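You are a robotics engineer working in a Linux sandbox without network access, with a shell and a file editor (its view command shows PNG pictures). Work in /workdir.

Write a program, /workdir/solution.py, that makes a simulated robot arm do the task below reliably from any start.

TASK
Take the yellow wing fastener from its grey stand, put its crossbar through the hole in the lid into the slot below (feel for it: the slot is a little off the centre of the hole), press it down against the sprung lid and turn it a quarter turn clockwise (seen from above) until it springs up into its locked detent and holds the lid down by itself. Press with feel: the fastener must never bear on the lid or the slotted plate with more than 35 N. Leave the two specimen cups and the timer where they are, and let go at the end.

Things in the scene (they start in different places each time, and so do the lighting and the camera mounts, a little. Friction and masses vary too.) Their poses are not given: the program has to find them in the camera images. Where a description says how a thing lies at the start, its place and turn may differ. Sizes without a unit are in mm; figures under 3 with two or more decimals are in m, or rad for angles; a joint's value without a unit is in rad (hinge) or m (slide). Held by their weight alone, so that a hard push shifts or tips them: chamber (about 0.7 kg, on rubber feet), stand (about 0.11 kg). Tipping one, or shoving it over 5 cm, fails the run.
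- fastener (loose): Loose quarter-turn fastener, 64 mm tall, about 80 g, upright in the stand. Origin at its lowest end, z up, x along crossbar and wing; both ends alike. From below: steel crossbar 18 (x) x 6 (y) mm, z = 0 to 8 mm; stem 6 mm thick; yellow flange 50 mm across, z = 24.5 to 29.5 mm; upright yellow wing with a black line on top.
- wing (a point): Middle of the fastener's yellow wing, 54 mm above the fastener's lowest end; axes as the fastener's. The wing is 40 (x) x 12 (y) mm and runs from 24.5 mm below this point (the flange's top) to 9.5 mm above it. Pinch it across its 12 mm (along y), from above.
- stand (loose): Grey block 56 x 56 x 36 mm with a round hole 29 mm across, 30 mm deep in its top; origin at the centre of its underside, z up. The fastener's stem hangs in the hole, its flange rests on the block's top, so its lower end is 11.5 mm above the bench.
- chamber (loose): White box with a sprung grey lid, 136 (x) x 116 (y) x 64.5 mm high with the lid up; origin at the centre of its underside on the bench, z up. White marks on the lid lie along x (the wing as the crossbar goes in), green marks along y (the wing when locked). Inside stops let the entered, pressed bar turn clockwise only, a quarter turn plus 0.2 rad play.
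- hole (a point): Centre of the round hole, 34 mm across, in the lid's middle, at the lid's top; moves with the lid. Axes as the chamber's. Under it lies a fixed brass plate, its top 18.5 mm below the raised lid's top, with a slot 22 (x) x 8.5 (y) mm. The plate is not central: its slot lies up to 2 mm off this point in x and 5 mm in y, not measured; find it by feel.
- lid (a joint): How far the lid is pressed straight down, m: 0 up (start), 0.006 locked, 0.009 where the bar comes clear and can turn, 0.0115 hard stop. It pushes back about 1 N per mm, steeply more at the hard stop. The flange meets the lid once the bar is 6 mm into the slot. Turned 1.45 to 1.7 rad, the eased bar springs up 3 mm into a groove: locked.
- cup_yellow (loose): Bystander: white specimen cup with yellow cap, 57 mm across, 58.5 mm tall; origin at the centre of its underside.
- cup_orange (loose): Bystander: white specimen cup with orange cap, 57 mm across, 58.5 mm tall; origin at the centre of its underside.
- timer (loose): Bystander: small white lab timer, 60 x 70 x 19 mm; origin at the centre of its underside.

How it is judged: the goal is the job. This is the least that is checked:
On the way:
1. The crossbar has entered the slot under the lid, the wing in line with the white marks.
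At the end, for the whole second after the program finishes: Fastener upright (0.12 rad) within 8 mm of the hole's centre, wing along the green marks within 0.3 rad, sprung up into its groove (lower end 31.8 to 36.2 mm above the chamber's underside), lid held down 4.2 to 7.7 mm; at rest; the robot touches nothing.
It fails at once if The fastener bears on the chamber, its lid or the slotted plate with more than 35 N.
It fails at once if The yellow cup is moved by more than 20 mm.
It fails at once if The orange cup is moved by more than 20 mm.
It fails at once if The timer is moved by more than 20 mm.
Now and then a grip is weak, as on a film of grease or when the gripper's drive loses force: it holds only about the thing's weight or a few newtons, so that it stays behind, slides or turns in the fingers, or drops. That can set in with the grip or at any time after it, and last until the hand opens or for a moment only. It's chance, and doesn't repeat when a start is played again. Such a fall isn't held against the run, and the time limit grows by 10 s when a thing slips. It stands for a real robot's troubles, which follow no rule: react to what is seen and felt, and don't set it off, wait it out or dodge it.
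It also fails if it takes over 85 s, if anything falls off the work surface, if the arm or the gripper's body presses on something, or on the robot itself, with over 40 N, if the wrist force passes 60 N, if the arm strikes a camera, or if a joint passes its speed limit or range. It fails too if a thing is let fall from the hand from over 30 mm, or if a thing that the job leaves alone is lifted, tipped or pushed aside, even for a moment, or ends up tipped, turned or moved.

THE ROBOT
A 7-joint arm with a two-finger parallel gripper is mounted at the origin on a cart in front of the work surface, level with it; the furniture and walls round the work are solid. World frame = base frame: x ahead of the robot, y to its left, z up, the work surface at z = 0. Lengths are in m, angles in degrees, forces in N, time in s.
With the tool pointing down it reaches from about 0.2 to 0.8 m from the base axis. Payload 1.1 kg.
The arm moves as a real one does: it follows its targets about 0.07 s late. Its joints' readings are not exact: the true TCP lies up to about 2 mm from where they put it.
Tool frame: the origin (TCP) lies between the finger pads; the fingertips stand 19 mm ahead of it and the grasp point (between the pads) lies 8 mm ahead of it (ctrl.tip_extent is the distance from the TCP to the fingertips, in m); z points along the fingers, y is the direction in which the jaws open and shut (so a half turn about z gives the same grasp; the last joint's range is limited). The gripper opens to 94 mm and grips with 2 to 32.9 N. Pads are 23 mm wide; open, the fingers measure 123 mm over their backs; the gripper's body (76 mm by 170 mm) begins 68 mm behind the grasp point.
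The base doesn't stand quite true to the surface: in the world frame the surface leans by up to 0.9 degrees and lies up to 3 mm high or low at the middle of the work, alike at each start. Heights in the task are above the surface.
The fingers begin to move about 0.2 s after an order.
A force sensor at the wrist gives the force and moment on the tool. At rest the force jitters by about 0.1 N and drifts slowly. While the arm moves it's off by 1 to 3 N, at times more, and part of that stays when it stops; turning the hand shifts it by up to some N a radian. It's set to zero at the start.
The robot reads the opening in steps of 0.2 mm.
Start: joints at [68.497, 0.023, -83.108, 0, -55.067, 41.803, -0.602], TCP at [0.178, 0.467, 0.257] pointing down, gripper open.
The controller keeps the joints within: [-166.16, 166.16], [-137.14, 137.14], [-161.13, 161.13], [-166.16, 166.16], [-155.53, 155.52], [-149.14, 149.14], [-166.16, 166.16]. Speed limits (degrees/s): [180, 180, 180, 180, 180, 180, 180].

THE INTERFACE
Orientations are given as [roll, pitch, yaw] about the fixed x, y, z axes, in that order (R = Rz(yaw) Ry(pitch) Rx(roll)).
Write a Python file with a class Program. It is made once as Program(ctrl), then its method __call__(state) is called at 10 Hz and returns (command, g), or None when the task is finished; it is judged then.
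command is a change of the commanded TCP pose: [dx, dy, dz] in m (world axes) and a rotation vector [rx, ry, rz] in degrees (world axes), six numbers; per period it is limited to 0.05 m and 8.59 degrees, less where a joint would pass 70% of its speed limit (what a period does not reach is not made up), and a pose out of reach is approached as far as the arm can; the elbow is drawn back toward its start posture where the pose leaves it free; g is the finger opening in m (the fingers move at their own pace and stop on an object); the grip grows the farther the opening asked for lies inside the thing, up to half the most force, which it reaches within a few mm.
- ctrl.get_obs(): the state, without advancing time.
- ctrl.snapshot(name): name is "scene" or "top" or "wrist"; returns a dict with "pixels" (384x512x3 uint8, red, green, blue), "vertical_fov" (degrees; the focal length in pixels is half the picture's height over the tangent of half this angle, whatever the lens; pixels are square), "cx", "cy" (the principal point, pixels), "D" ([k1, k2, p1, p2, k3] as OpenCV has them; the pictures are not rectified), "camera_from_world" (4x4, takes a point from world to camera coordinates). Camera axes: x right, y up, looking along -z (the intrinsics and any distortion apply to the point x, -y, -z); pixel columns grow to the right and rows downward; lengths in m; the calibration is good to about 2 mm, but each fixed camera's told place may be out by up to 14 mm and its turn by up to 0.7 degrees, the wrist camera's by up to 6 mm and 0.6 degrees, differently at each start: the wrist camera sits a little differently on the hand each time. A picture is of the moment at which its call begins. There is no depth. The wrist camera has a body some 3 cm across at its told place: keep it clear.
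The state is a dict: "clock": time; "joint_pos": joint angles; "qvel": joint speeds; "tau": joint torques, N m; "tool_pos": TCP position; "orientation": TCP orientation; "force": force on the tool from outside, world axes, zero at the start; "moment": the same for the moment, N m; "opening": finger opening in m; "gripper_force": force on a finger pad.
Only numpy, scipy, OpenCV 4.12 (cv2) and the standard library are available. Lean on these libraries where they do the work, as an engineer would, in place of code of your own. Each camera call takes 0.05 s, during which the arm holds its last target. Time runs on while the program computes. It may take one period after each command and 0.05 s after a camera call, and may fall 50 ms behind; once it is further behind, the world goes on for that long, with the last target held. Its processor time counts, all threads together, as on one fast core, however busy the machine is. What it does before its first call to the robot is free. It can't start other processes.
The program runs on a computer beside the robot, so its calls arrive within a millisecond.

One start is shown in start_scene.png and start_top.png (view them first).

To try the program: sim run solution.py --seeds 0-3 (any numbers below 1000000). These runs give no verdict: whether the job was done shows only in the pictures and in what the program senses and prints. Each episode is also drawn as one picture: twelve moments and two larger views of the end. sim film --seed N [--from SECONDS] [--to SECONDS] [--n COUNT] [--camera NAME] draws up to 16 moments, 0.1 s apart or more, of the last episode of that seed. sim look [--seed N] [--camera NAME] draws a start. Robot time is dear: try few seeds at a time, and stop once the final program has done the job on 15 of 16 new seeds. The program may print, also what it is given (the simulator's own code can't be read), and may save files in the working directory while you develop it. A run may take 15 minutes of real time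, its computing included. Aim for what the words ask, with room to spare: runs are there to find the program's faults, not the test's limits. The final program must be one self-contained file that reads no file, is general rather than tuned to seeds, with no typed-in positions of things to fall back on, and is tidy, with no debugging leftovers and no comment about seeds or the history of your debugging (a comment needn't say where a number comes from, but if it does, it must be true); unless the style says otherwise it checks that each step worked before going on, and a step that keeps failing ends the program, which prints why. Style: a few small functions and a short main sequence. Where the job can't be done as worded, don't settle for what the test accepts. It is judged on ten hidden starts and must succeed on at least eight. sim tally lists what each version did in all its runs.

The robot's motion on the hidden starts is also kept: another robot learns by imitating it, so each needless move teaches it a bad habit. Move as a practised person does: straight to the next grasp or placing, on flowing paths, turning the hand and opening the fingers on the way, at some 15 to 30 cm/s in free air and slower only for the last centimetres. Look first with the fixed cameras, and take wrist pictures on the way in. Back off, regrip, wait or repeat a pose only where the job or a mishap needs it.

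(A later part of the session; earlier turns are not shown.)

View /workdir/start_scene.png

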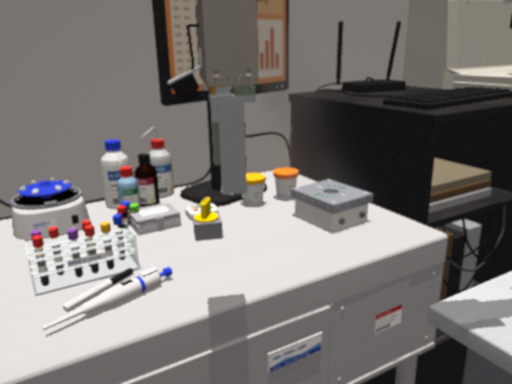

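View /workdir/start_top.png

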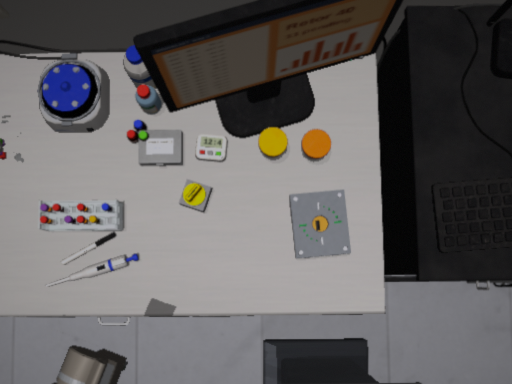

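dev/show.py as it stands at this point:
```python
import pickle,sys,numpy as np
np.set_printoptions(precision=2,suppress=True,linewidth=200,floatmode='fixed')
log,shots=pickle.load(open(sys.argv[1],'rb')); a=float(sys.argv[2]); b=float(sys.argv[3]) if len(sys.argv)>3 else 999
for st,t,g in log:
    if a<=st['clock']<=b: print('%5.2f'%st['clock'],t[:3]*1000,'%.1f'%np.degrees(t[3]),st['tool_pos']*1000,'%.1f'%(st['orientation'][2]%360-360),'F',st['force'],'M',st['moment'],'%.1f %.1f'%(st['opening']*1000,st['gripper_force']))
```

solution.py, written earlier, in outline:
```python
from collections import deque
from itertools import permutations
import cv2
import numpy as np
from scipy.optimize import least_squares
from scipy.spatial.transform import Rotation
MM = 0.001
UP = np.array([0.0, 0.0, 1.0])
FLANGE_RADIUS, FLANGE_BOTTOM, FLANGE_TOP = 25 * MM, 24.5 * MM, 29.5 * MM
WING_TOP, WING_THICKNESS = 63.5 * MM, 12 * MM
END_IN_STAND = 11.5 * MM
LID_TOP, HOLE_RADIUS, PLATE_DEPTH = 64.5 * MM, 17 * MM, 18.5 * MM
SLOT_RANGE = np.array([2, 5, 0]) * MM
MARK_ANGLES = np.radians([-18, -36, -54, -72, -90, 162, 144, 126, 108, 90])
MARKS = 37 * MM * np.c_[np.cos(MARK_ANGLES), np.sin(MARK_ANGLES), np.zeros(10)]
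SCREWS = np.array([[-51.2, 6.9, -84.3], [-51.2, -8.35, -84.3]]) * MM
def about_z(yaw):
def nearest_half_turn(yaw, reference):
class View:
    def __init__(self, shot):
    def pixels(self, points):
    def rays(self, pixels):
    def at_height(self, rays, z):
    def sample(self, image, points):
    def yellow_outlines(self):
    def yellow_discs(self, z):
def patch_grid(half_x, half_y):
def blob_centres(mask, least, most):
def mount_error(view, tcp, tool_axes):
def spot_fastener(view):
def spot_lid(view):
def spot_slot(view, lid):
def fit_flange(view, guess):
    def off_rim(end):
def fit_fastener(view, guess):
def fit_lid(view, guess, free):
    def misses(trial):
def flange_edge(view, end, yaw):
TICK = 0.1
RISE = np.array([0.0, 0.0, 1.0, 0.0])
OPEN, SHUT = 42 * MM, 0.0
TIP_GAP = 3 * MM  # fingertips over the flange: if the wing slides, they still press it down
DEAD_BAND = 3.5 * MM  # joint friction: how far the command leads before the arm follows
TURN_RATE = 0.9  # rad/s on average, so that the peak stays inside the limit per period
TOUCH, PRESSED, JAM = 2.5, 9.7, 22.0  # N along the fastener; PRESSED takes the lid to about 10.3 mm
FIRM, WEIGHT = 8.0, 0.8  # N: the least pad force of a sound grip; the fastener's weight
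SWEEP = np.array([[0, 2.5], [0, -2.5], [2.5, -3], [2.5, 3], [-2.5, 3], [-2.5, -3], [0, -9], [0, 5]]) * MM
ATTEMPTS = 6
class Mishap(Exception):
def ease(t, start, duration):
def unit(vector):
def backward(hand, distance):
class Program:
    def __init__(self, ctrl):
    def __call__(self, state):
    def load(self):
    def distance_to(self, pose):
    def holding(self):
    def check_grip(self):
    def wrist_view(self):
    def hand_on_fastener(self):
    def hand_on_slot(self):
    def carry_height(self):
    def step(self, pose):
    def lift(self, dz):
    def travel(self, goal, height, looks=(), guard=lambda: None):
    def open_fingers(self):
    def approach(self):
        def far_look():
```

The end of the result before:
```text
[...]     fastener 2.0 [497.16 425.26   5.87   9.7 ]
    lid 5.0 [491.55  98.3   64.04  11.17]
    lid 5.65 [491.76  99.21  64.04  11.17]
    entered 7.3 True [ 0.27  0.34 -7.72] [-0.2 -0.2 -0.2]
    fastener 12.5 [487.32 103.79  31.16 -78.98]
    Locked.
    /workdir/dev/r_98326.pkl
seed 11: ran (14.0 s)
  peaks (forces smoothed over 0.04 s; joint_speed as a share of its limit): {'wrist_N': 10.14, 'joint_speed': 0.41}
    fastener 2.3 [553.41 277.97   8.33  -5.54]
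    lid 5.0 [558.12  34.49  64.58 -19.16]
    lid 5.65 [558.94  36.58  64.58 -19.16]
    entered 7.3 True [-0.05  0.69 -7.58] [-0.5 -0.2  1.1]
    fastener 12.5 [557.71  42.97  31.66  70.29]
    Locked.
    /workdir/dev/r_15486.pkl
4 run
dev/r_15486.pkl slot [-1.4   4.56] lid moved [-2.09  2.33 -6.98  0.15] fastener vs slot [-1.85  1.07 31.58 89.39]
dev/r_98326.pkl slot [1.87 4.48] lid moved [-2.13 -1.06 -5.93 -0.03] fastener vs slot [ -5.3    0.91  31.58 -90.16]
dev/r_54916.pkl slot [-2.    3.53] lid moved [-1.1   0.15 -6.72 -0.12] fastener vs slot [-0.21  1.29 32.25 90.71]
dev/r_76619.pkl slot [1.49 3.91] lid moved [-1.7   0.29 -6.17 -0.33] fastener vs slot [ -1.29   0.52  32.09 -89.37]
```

```bash
cd /workdir; python3 dev/show.py dev/r_98326.pkl 1.2 7.4; python3 dev/show.py dev/r_98326.pkl 8 11.8;echo; python3 dev/show.py dev/r_15486.pkl 10 11.8; python3 - <<'E'
import pickle,cv2,numpy as np,sys
sys.path.insert(0,'.')
from solution import *
ims=[]
for f in ('98326','15486','76619','54916'):
    log,shots=pickle.load(open(f'dev/r_{f}.pkl','rb')); top=View(shots[0][2]); c=top.pixels(spot_lid(top)[:3])[0].astype(int)
    cr=lambda s:cv2.resize(s['pixels'][c[1]-50:c[1]+50,c[0]-50:c[0]+50,::-1],(400,400),interpolation=cv2.INTER_CUBIC)
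    a,b=cr(shots[0][2]),cr(shots[-3][2]); ims.append(np.vstack([b,np.uint8(np.clip(128+3*(a.astype(int)-b),0,255))]))
cv2.imwrite('dev/m.png',np.hstack(ims))
E
```

View /workdir/dev/m.png

```text
 1.25 [433.10 433.64 152.11] -158.7 [394.67 439.03 168.03] -151.5 F [-1.39 -0.21 -1.19] M [ 0.01 -0.01 -0.01] 42.0 0.0
 1.35 [451.26 430.55 143.58] -162.4 [418.73 435.72 158.04] -156.0 F [ 1.39 -0.51 -0.76] M [ 0.01  0.01 -0.00] 42.0 0.0
 1.50 [463.72 427.07 135.72] -165.4 [440.01 431.82 148.38] -160.2 F [-0.39  0.17 -0.39] M [ 0.00  0.08 -0.01] 42.0 0.0
 1.60 [471.70 423.92 128.38] -167.6 [456.01 430.01 142.00] -163.5 F [ 0.35 -1.45 -0.14] M [ 0.03 -0.01 -0.01] 42.0 0.0
 1.70 [476.76 421.88 120.64] -169.1 [466.78 425.89 133.63] -166.2 F [-0.14 -0.72  0.44] M [-0.00 -0.01 -0.01] 42.0 0.0
 1.80 [479.57 421.32 113.17] -169.7 [473.29 422.49 126.09] -168.2 F [-0.12 -1.59 -0.02] M [-0.00 -0.00 -0.02] 42.0 0.0
 1.90 [479.65 421.31 105.20] -169.7 [478.16 421.57 119.16] -169.3 F [ 0.06 -0.43 -0.15] M [-0.00  0.01 -0.01] 42.0 0.0
 2.00 [481.70 421.77  95.91] -169.8 [481.50 422.68 113.56] -169.7 F [ 0.25 -1.06 -0.44] M [-0.00 -0.00 -0.01] 42.0 0.0
 2.15 [486.89 422.94  85.94] -170.0 [482.76 423.78 106.24] -169.7 F [-0.09 -0.19  0.19] M [ 0.00  0.02 -0.02] 42.0 0.0
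 2.25 [492.79 424.27  76.34] -170.1 [484.87 424.25  96.05] -169.8 F [0.09 0.58 1.63] M [ 0.01  0.01 -0.00] 42.0 0.0
 2.35 [496.64 425.14  68.09] -170.3 [487.69 422.94  81.45] -170.1 F [-0.13 -0.90 -0.31] M [ 0.01  0.01 -0.02] 42.0 0.0
 2.45 [497.16 425.26  61.99] -170.3 [491.54 422.51  69.30] -170.3 F [ 0.02  0.07 -0.12] M [ 0.01  0.00 -0.00] 42.0 0.0
 2.55 [497.16 425.26  58.34] -170.3 [495.52 423.86  62.83] -170.4 F [-0.19 -0.16 -0.40] M [ 0.02 -0.01 -0.01] 42.0 0.0
 2.65 [497.16 425.26  57.37] -170.3 [496.92 424.88  59.84] -170.4 F [-0.16 -0.21 -0.22] M [ 0.01  0.01 -0.01] 42.0 0.0
 2.75 [497.16 425.26  57.37] -170.3 [497.87 425.69  59.08] -170.4 F [-0.46 -0.36  0.11] M [ 0.01  0.01 -0.02] 42.0 0.0
 2.85 [497.16 425.26  57.37] -170.3 [498.11 425.87  59.04] -170.3 F [-0.67 -0.27 -0.08] M [ 0.01  0.01 -0.01] 42.0 0.0
 2.95 [497.16 425.26  57.37] -170.3 [498.18 425.90  59.05] -170.3 F [-0.37 -0.18 -0.24] M [0.01 0.01 0.00] 42.0 0.0
 3.05 [497.16 425.26  57.37] -170.3 [498.21 425.95  59.04] -170.3 F [-0.42 -0.40 -0.12] M [ 0.01  0.01 -0.02] 29.3 0.0
 3.15 [497.16 425.26  60.87] -170.3 [498.26 425.98  59.07] -170.3 F [-1.08 -0.37  0.54] M [-0.09  0.06  0.03] 11.9 16.4
 3.30 [497.73 425.75  63.81] -170.3 [498.30 426.00  59.08] -170.3 F [-0.01 -0.08  0.72] M [-0.05 -0.03 -0.01] 11.9 16.4
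 3.40 [498.87 426.72  72.17] -170.3 [497.88 425.69  59.31] -170.3 F [-0.26 -0.69 -1.66] M [ 0.01  0.01 -0.01] 11.9 16.4
 3.50 [499.44 427.21  84.68] -170.3 [497.22 425.12  62.52] -170.3 F [-1.00 -0.82 -1.45] M [-0.00  0.03 -0.01] 11.9 16.4
 3.60 [498.87 426.72  99.44] -170.3 [498.01 425.79  71.13] -170.3 F [-0.81 -0.46 -1.45] M [ 0.01  0.01 -0.01] 11.9 16.4
 3.70 [497.68 423.40 114.19] -170.3 [498.93 426.56  86.46] -170.3 F [-0.99 -2.30 -1.86] M [ 0.02  0.00 -0.01] 11.9 16.4
 3.80 [496.94 415.93 126.71] -170.3 [498.62 426.31 104.11] -170.3 F [-0.00 -0.80 -1.54] M [ 0.03 -0.01 -0.01] 11.9 16.4
 3.90 [496.66 404.51 135.06] -170.2 [497.21 422.77 120.04] -170.1 F [-1.01 -0.74 -1.42] M [ 0.03  0.05 -0.01] 11.9 16.4
 4.00 [496.28 389.01 138.00] -170.2 [498.97 415.66 135.19] -170.1 F [ 0.60  0.92 -0.90] M [ 0.07 -0.02 -0.00] 11.9 16.4
 4.10 [495.81 369.89 138.00] -170.1 [498.60 401.93 142.52] -170.1 F [-0.98 -1.11 -1.60] M [ 0.03  0.03 -0.01] 11.9 16.4
 4.20 [495.27 347.70 138.00] -170.0 [497.21 383.72 142.29] -170.0 F [-0.78  0.81 -0.39] M [ 0.02  0.00 -0.01] 11.9 16.4
 4.30 [494.67 323.10 138.00] -169.9 [496.31 363.07 141.40] -170.0 F [-0.84 -0.31 -0.66] M [ 0.02  0.00 -0.02] 11.9 16.4
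 4.40 [494.03 296.84 138.00] -169.8 [495.71 340.01 141.31] -169.9 F [-0.64  0.03 -1.30] M [ 0.03  0.02 -0.04] 11.9 16.4
 4.50 [493.37 269.68 138.00] -169.7 [495.12 314.86 141.47] -169.8 F [-0.91  1.10 -1.02] M [ 0.02 -0.00 -0.02] 11.9 16.4
 4.60 [492.70 242.43 138.00] -169.6 [494.48 288.26 141.58] -169.7 F [-0.04  0.13 -1.26] M [ 0.01  0.01 -0.01] 11.9 16.4
 4.70 [492.05 215.90 138.00] -169.5 [493.80 261.04 141.64] -169.6 F [ 0.11 -1.35 -0.98] M [ 0.00  0.02 -0.01] 11.9 16.4
 4.80 [491.44 190.87 138.00] -169.4 [493.15 233.99 141.70] -169.5 F [ 0.00 -1.34 -1.75] M [-0.00  0.02 -0.02] 11.9 16.4
 4.90 [490.89 168.09 138.00] -169.4 [492.51 207.89 141.69] -169.4 F [ 0.67  0.56 -0.50] M [-0.00  0.01 -0.02] 11.9 16.4
 5.00 [490.77 148.00 137.95] -169.2 [491.95 183.56 141.71] -169.3 F [-0.37 -0.99 -1.50] M [ 0.00  0.01 -0.02] 11.9 16.4
 5.15 [491.31 131.06 137.81] -169.1 [492.11 160.96 141.36] -169.2 F [-0.32  0.24 -0.77] M [ 0.10 -0.03 -0.03] 11.9 16.4
 5.25 [492.08 118.03 136.63] -168.9 [491.57 143.06 140.48] -169.1 F [-0.34 -1.62 -1.36] M [ 0.00  0.03 -0.01] 11.9 16.4
 5.35 [492.59 109.61 132.43] -168.8 [492.28 127.10 140.08] -169.0 F [ 0.16 -0.16 -1.63] M [-0.02  0.03 -0.02] 11.9 16.4
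 5.45 [492.60 106.16 125.94] -168.8 [493.16 115.31 137.72] -168.9 F [ 0.59 -0.18 -1.20] M [-0.02 -0.01 -0.01] 11.9 16.4
 5.55 [492.60 106.05 118.31] -168.8 [492.11 108.03 132.44] -168.9 F [ 0.22 -0.69 -0.66] M [-0.02  0.01 -0.02] 11.9 16.4
 5.65 [492.61 105.80 110.95] -168.8 [492.15 105.80 127.13] -168.9 F [-0.94 -0.86 -0.78] M [-0.00  0.01 -0.01] 11.9 16.4
 5.80 [492.65 105.19 105.26] -168.8 [492.94 105.96 118.98] -168.9 F [-0.31 -0.92 -1.16] M [ 0.01  0.01 -0.02] 11.9 16.4
 5.90 [492.69 104.49 102.31] -168.8 [493.04 105.99 111.38] -168.8 F [-0.23 -0.33 -1.45] M [ 0.02  0.02 -0.01] 11.9 16.4
 6.00 [492.72 104.03 102.04] -168.8 [492.22 105.76 105.13] -168.8 F [-0.46  0.18 -1.35] M [ 0.05  0.02 -0.02] 11.9 16.4
 6.10 [492.72 103.97 102.04] -168.8 [492.29 104.91 102.68] -168.8 F [-0.41 -0.40 -1.45] M [ 0.00 -0.00 -0.02] 11.9 16.4
 6.20 [492.72 103.97 100.74] -168.8 [492.70 104.45 102.66] -168.8 F [-0.55 -0.28 -1.52] M [ 0.00  0.02 -0.00] 11.9 16.4
 6.30 [492.72 103.97  99.44] -168.8 [493.01 104.38 102.68] -168.8 F [-0.63 -0.60 -1.27] M [-0.01  0.03 -0.01] 11.9 16.4
 6.40 [492.72 103.97  98.14] -168.8 [493.44 104.46 101.83] -168.8 F [-0.70 -0.51 -1.55] M [ 0.01  0.02 -0.02] 11.9 16.4
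 6.50 [492.72 103.97  96.84] -168.8 [492.96 104.36  99.88] -168.8 F [ 0.47  0.04 -1.13] M [ 0.01  0.02 -0.01] 11.9 16.4
 6.60 [492.72 103.97  95.54] -168.8 [492.86 104.34  98.34] -168.8 F [-0.50 -0.24 -1.50] M [ 0.02  0.02 -0.01] 11.9 16.4
 6.70 [492.72 103.97  94.24] -168.8 [492.90 104.36  97.06] -168.8 F [-0.02 -0.48 -1.43] M [ 0.01  0.02 -0.01] 11.9 16.4
 6.80 [492.72 103.97  92.94] -168.8 [492.92 104.33  95.80] -168.8 F [-0.49 -0.47 -1.48] M [ 0.01  0.02 -0.01] 11.9 16.4
 6.90 [492.72 103.97  91.64] -168.8 [492.92 104.34  94.50] -168.8 F [-0.29 -0.51 -1.20] M [ 0.01  0.01 -0.01] 11.9 16.4
 7.00 [492.72 103.97  90.34] -168.8 [492.93 104.36  93.21] -168.8 F [-1.04 -0.58 -1.06] M [ 0.01 -0.00 -0.01] 11.9 16.4
 7.10 [492.72 103.97  89.04] -168.8 [492.91 104.34  91.90] -168.8 F [-0.39 -0.80 -1.50] M [ 0.01  0.01 -0.01] 11.9 16.4
 7.20 [492.72 103.97  87.74] -168.8 [492.92 104.34  90.60] -168.8 F [-0.07 -0.92 -1.56] M [-0.00  0.01 -0.02] 11.9 16.4
 7.30 [492.72 103.97  86.24] -168.8 [492.93 104.35  89.32] -168.8 F [-0.48 -0.55 -1.53] M [ 0.01  0.02 -0.01] 11.9 16.4
 7.40 [492.72 103.97  84.74] -168.8 [492.97 104.36  88.14] -168.8 F [-0.76 -0.83  0.37] M [-0.02  0.07 -0.02] 11.9 16.4
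 8.00 [492.72 103.97  78.14] -168.8 [493.28 104.44  81.15] -168.8 F [-2.27 -0.62  7.09] M [-0.13  0.38 -0.03] 11.9 16.4
 8.10 [492.72 103.97  77.44] -168.8 [493.28 104.42  80.60] -168.8 F [-2.56 -1.03  7.53] M [-0.15  0.42 -0.03] 11.9 16.4
 8.20 [492.72 103.97  76.74] -168.8 [493.49 104.45  80.06] -168.8 F [-2.28 -1.01  8.03] M [-0.16  0.39 -0.02] 11.9 16.4
 8.30 [492.72 103.97  76.74] -169.4 [493.56 104.47  79.52] -168.8 F [-2.53 -0.92  8.64] M [-0.17  0.43 -0.03] 11.9 16.4
 8.40 [492.72 103.97  77.25] -171.2 [493.63 104.48  79.13] -168.9 F [-2.50 -0.78  8.57] M [-0.16  0.37 -0.01] 11.9 16.4
 8.50 [492.72 103.97  78.49] -174.0 [494.10 104.56  79.20] -170.0 F [-1.66 -0.83  8.93] M [-0.20  0.22  0.00] 11.9 16.4
 8.60 [492.72 103.97  79.73] -177.9 [494.34 104.59  79.25] -172.1 F [-0.64 -0.53  8.83] M [-0.23  0.05  0.04] 11.9 16.4
 8.70 [492.72 103.97  80.24] -182.7 [494.37 104.61  79.25] -175.3 F [-0.11 -0.31  8.66] M [-0.23 -0.03  0.04] 11.9 16.4
 8.80 [492.72 103.97  80.24] -188.4 [494.37 104.59  79.26] -179.6 F [ 0.01 -0.38  9.23] M [-0.25 -0.06  0.04] 11.9 16.4
 8.90 [492.72 103.97  80.24] -194.6 [494.38 104.59  79.27] -184.7 F [ 1.95 -0.36  8.74] M [-0.26 -0.07  0.05] 11.9 16.4
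 9.00 [492.72 103.97  80.24] -201.4 [494.40 104.60  79.26] -190.6 F [ 0.38 -0.74  8.68] M [-0.26 -0.09  0.03] 11.9 16.4
 9.10 [492.72 103.97  80.24] -208.6 [494.40 104.59  79.28] -197.0 F [-0.63 -1.48  8.55] M [-0.28 -0.12  0.03] 11.9 16.5
 9.20 [492.72 103.97  80.24] -215.8 [494.41 104.60  79.27] -203.9 F [-0.05 -1.02  9.13] M [-0.28 -0.13  0.03] 11.9 16.5
 9.30 [492.72 103.97  80.24] -223.0 [494.41 104.58  79.27] -211.1 F [ 0.25 -0.75  8.33] M [-0.28 -0.12  0.04] 11.9 16.5
 9.40 [492.72 103.97  80.24] -230.0 [494.41 104.59  79.28] -218.3 F [-0.06 -0.47  8.59] M [-0.27 -0.13  0.04] 11.9 16.5
 9.50 [492.72 103.97  80.24] -236.5 [494.42 104.58  79.28] -225.4 F [-0.66 -1.80  8.64] M [-0.27 -0.13  0.04] 11.9 16.5
 9.60 [492.72 103.97  80.24] -242.5 [494.36 104.59  79.26] -232.2 F [-1.62 -0.71  8.97] M [-0.32 -0.01  0.05] 11.9 16.5
 9.70 [492.72 103.97  80.24] -247.7 [494.06 104.52  79.22] -238.5 F [-1.30 -1.61  9.13] M [-0.41  0.22  0.04] 11.9 16.5
 9.80 [492.72 103.97  80.24] -252.0 [493.75 104.46  79.20] -244.2 F [-2.24 -2.22  9.77] M [-0.40  0.44  0.06] 11.9 16.5
 9.90 [492.72 103.97  80.24] -255.3 [493.44 104.41  79.19] -249.0 F [-2.93 -1.57 10.16] M [-0.39  0.66  0.06] 11.9 16.5
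10.00 [492.72 103.97  80.24] -257.6 [493.15 104.37  79.16] -253.0 F [-4.98 -0.40  9.19] M [-0.32  0.85  0.07] 11.9 16.5
10.10 [492.72 103.97  80.24] -258.7 [492.91 104.35  79.14] -255.9 F [-6.07 -0.96  9.80] M [-0.26  1.04  0.08] 11.9 16.5
10.20 [492.72 103.97  80.24] -258.8 [492.73 104.33  79.13] -257.7 F [-6.16 -0.18 10.10] M [-0.21  1.18  0.10] 11.9 16.5
10.30 [492.72 103.97  81.54] -258.8 [492.65 104.32  79.13] -258.5 F [-6.24 -0.23  9.82] M [-0.18  1.22  0.09] 11.9 16.5
10.40 [492.72 103.97  82.84] -258.8 [492.61 104.31  79.14] -258.6 F [-5.56 -0.00  9.14] M [-0.14  1.06  0.11] 11.9 16.5
10.50 [492.72 103.97  84.14] -258.8 [492.53 104.28  79.14] -258.6 F [-4.49  0.24  8.47] M [-0.12  0.80  0.08] 11.9 16.5
10.60 [492.72 103.97  85.44] -258.8 [492.47 104.27  79.17] -258.6 F [-3.04  0.31  8.13] M [-0.11  0.52  0.04] 11.9 16.5
10.70 [492.72 103.97  86.74] -258.8 [492.41 104.25  79.22] -258.6 F [-1.71  0.36  8.17] M [-0.09  0.23  0.05] 11.9 16.4
10.80 [492.72 103.97  87.54] -258.8 [492.36 104.23  79.57] -258.6 F [-0.70  0.25  7.91] M [-0.09  0.04  0.02] 11.9 16.4
10.90 [492.72 103.97  88.34] -258.8 [492.30 104.22  80.31] -258.6 F [0.04 0.06 7.47] M [-0.10 -0.10  0.01] 11.9 16.4
11.00 [492.72 103.97  89.14] -258.8 [492.34 104.22  81.24] -258.6 F [-0.20  0.15  6.72] M [-0.10 -0.06  0.01] 11.9 16.4
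11.10 [492.72 103.97  85.64] -258.8 [492.30 104.20  81.84] -258.6 F [-0.19  0.27  6.25] M [-0.09 -0.11  0.00] 11.9 16.4
11.20 [492.72 103.97  85.64] -258.8 [492.31 104.23  82.05] -258.6 F [-0.25 -0.18  6.27] M [-0.09 -0.10  0.01] 11.9 16.4
11.30 [492.72 103.97  85.64] -258.8 [492.32 104.22  82.06] -258.6 F [-0.45 -0.08  6.30] M [-0.11 -0.08  0.02] 11.9 16.4
11.40 [493.46 104.12  88.16] -258.8 [492.90 104.35  82.13] -258.7 F [3.70 0.38 3.86] M [ 0.18 -0.68 -0.02] 24.6 2.1
11.50 [494.92 104.43  95.34] -258.8 [493.01 104.36  82.04] -258.7 F [1.40 0.12 2.59] M [ 0.10 -0.43 -0.02] 39.2 1.5
11.60 [495.66 104.58 106.07] -258.8 [490.63 103.89  84.25] -258.8 F [-2.50 -1.42 -0.70] M [ 0.02  0.04 -0.01] 41.6 0.0
11.70 [494.92 104.43 118.74] -258.8 [492.14 104.19  93.67] -258.8 F [-1.75 -0.63 -1.73] M [ 0.03 -0.01 -0.02] 42.0 0.0
11.80 [493.11 105.75 131.41] -258.8 [494.40 104.64 108.19] -258.8 F [-1.10  1.47 -0.33] M [ 0.03 -0.02 -0.02] 42.0 0.0

10.00 [559.12  41.35  81.58] -287.9 [561.03  41.41  80.93] -283.4 F [-0.77  1.51  9.62] M [-0.08  0.35  0.07] 11.9 16.4
10.10 [559.12  41.35  81.58] -289.0 [560.83  41.43  80.93] -286.3 F [-0.59  2.41 10.28] M [0.06 0.51 0.10] 11.9 16.4
10.20 [559.12  41.35  81.58] -289.2 [560.65  41.44  80.91] -288.1 F [-1.63  1.51 10.01] M [0.19 0.62 0.09] 11.9 16.4
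10.30 [559.12  41.35  82.88] -289.2 [560.59  41.45  80.89] -288.8 F [-1.72  1.95 10.41] M [0.24 0.65 0.09] 11.9 16.4
10.40 [559.12  41.35  84.18] -289.2 [560.54  41.45  80.91] -289.0 F [-1.05  2.35  9.85] M [0.25 0.52 0.11] 11.9 16.4
10.50 [559.12  41.35  85.48] -289.2 [560.46  41.45  80.93] -289.0 F [0.17 2.76 9.21] M [0.30 0.27 0.06] 11.9 16.4
10.60 [559.12  41.35  86.78] -289.2 [560.37  41.44  80.96] -289.0 F [1.19 2.64 9.33] M [0.30 0.03 0.02] 11.9 16.4
10.70 [559.12  41.35  88.08] -289.2 [560.31  41.43  81.01] -289.0 F [2.20 2.29 9.57] M [ 0.21 -0.22  0.01] 11.9 16.4
10.80 [559.12  41.35  89.38] -289.2 [560.09  41.37  81.05] -289.0 F [2.37 1.43 9.02] M [ 0.05 -0.30  0.01] 11.9 16.4
10.90 [559.12  41.35  90.18] -289.2 [560.12  41.39  82.09] -289.0 F [2.08 1.61 7.95] M [ 0.04 -0.26  0.00] 11.9 16.4
11.00 [559.12  41.35  90.98] -289.2 [560.12  41.37  83.12] -289.0 F [2.45 1.29 7.38] M [ 0.06 -0.31  0.01] 11.9 16.4
11.10 [559.12  41.35  87.48] -289.2 [559.73  41.33  83.61] -289.0 F [1.87 0.75 6.69] M [ 0.01 -0.27  0.01] 11.9 16.4
11.20 [559.12  41.35  87.48] -289.2 [559.63  41.32  83.73] -289.0 F [1.99 0.86 6.57] M [ 0.00 -0.26  0.02] 11.9 16.4
11.30 [559.12  41.35  87.48] -289.2 [559.63  41.33  83.74] -289.0 F [2.08 0.73 6.70] M [ 0.01 -0.26  0.03] 11.9 16.4
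11.40 [559.87  41.40  89.99] -289.2 [558.90  41.28  83.36] -289.1 F [-0.13  0.22 -0.82] M [ 0.01  0.01 -0.01] 24.6 0.0
11.50 [561.36  41.51  97.16] -289.2 [557.93  41.20  83.32] -289.1 F [0.58 0.50 0.18] M [ 0.02 -0.04  0.00] 39.2 0.0
11.60 [562.11  41.57 107.89] -289.2 [556.89  41.15  86.28] -289.2 F [-0.33  0.45 -1.17] M [ 0.01  0.02 -0.01] 41.6 0.0
11.70 [561.36  41.51 120.54] -289.2 [559.63  41.32  96.98] -289.2 F [ 1.21  0.28 -0.99] M [ 0.03 -0.00 -0.00] 42.0 0.0
11.80 [560.45  42.96 133.19] -289.2 [561.49  41.44 111.19] -289.2 F [ 1.19 -0.13  0.71] M [ 0.02 -0.02 -0.00] 42.0 0.0
```

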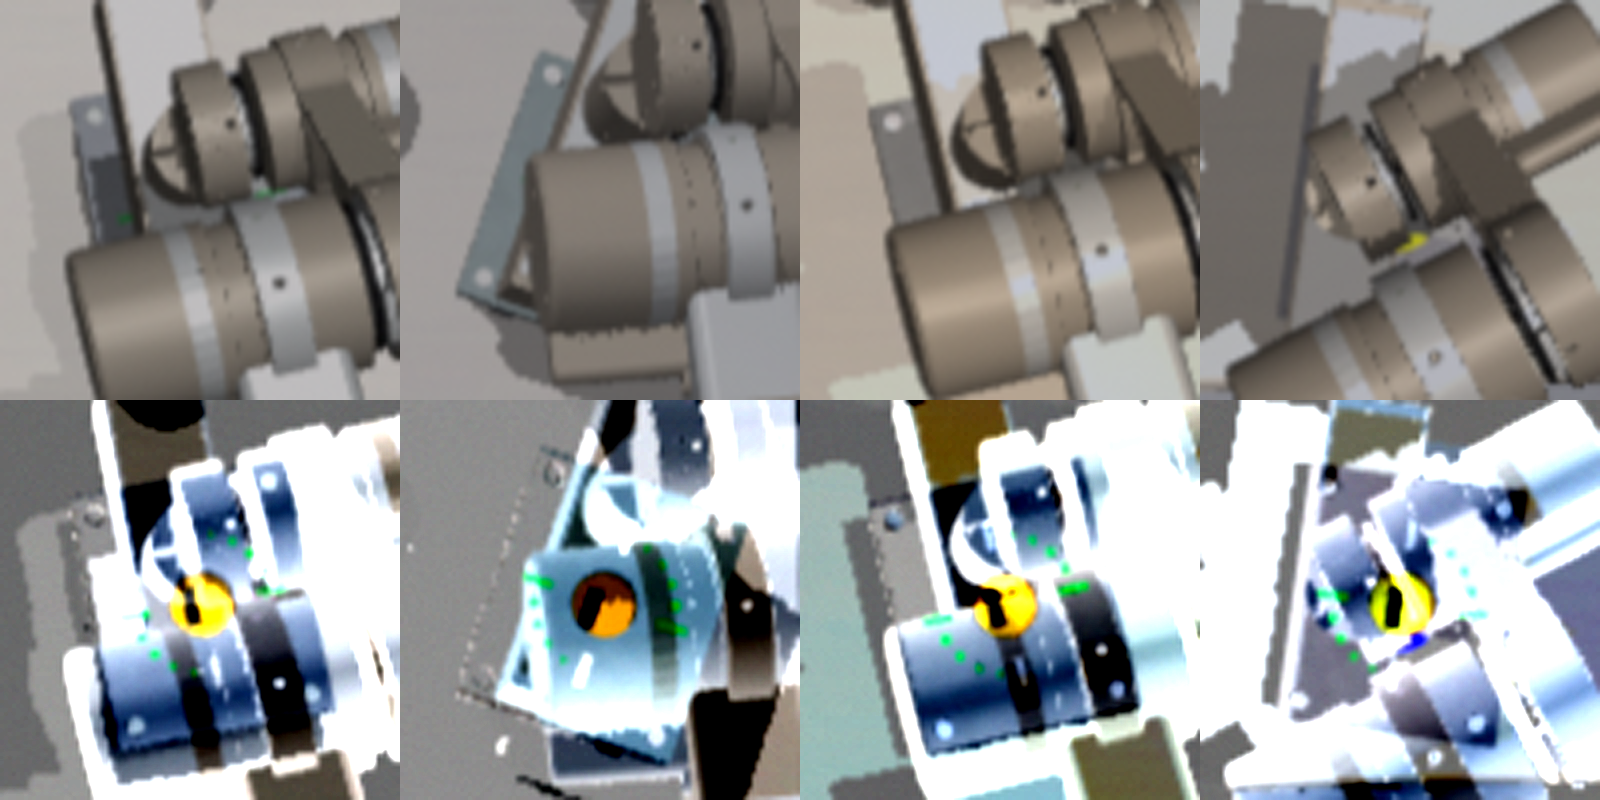

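```bash
cd /workdir; cat > dev/rim.py <<'E'
import sys,pickle,glob; sys.path.insert(0,'.')
import numpy as np
from solution import *
np.set_printoptions(precision=2,suppress=True,linewidth=160)
def ax(st): return Rotation.from_euler('xyz',st['orientation'],degrees=True).as_matrix()
def fit2(view,pose):
    end=pose[:3].copy()
    ang=np.linspace(0,2*np.pi,90,endpoint=False); d=np.c_[np.cos(ang),np.sin(ang),0*ang]
    off=np.linspace(-2.5,2.5,21)*MM
    chroma=view.rgb[...,:2].min(axis=2)-view.rgb[...,2]
    for it in range(2):
        z=np.where(d@(view.eye-end)>FLANGE_RADIUS,FLANGE_BOTTOM,FLANGE_TOP)
        base=end+z[:,None]*UP
        pr=view.sample(chroma,base[:,None]+d[:,None]*(FLANGE_RADIUS+off)[None,:,None]).reshape(90,-1)
        # outermost steep fall
        inner=np.maximum(pr[:,3:7].mean(1),1); outer=pr[:,-3:].mean(1)
        ok=(outer<.3*inner)&(inner>25)
        cov=np.clip((pr-outer[:,None])/(inner-outer+1e-6)[:,None],0,1)
        r=FLANGE_RADIUS+off[5]+ (cov[:,5:].sum(1)-.5*cov[:,5])*(off[1]-off[0])
        rays=(base+d*r[:,None]-view.eye)[ok]; zz=z[ok][:,None]
        f=lambda e: np.linalg.norm(view.at_height(rays,e[2]+zz)[:,:2]-e[:2],axis=1)-FLANGE_RADIUS
        end=least_squares(f,end,loss='cauchy',f_scale=.2*MM,x_scale=MM).x
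    return end
rows=[]
for f in sorted(glob.glob('dev/r_*.pkl')):
    log,shots=pickle.load(open(f,'rb')); top=View(shots[0][2]); L=spot_lid(top); F=spot_fastener(top); out=[]
    for k,(n,st,s) in enumerate(shots):
        if n!='wrist' or st['opening']<.02: continue
        v=View(s); v.eye=v.eye+ax(st)@mount_error(v,st['tool_pos'],ax(st))
        if k<3:
            p=fit_flange(v,F)
            if p is not None:
                e=fit2(v,p); pl=63.0-.0087*(e[0]*1e3-548)-.0065*(e[1]*1e3-58)-53
                out.append('S %5.1f %5.1f dxy %s'%(p[2]*1e3-pl,e[2]*1e3-pl,(e-p[:3])[:2]*1e3))
                if k==1: L[:2]+=p[:2]-F[:2]
        elif k==len(shots)-1:
            l=fit_lid(v,L-[0,0,.006,0],4); p=fit_flange(v,L-[0,0,.0305,0])
            if l is not None and p is not None:
                e=fit2(v,p); pl=63.0-.0087*(e[0]*1e3-548)-.0065*(e[1]*1e3-58)-6
                out.append('END %5.1f %5.1f  lid vs plane %.1f'%((p[2]-l[2])*1e3+24.5,(e[2]-l[2])*1e3+24.5,l[2]*1e3-pl))
    print(f[6:11],' | '.join(out))
E
python3 dev/rim.py
```

```text
12069 S  -0.0  -5.2 dxy [ 0.63 -1.29] | S   0.5  -3.6 dxy [-0.24 -0.6 ] | END  -1.6  -5.2  lid vs plane 0.8
15486 S   4.7   1.3 dxy [ 0.05 -0.38] | S  -0.1  -4.0 dxy [-1.18  0.26] | END  -1.4  -5.4  lid vs plane 0.7
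24456 S   2.1  -3.9 dxy [ 0.47 -1.51] | S   2.3  -2.3 dxy [-0.39 -0.57] | END  -1.8  -5.1  lid vs plane 2.0
39426 S  -0.3  -5.8 dxy [ 0.47 -1.67] | S   0.5  -3.8 dxy [-0.68 -0.23] | END  -0.7  -5.2  lid vs plane 1.4
50438 S  -0.2  -5.1 dxy [ 0.34 -1.2 ] | S   0.7  -2.9 dxy [-0.37 -0.33] | END  -1.9  -4.8  lid vs plane 2.7
54916 S   1.7  -5.3 dxy [ 1.15 -1.94] | S   0.2  -3.0 dxy [-0.78 -0.56] | END  -1.0  -5.1  lid vs plane 1.4
59458 S   1.2  -4.6 dxy [ 0.92 -1.56] | S   1.1  -2.5 dxy [-0.4  -0.76] | END  -0.4  -4.6  lid vs plane 0.2
63029 S   0.3  -5.2 dxy [ 0.69 -1.08] | S   0.4  -3.6 dxy [-0.57 -0.35] | END  -1.7  -4.7  lid vs plane 0.9
76619 S   0.5  -4.3 dxy [-0.07 -0.21] | S  -1.0  -4.0 dxy [-0.83  0.4 ] | END  -1.7  -5.3  lid vs plane 1.5
80698 S  -0.2  -4.6 dxy [ 1.32 -1.98] | S  -0.2  -5.0 dxy [-0.03 -1.58] | END  -2.2  -5.2  lid vs plane 1.6
92626 S   1.7  -3.3 dxy [ 0.31 -1.44] | S   1.1  -2.8 dxy [-0.44 -0.8 ] | END  -1.9  -5.8  lid vs plane 1.6
96905 S  -0.2  -5.7 dxy [ 0.65 -1.54] | S   1.1  -3.5 dxy [-0.39 -0.77] | END  -1.6  -5.1  lid vs plane 1.2
98326 S  -0.8  -4.8 dxy [ 0.09 -0.65] | S  -2.2  -4.8 dxy [-0.89 -0.05] | END  -2.5  -5.7  lid vs plane 0.9
```

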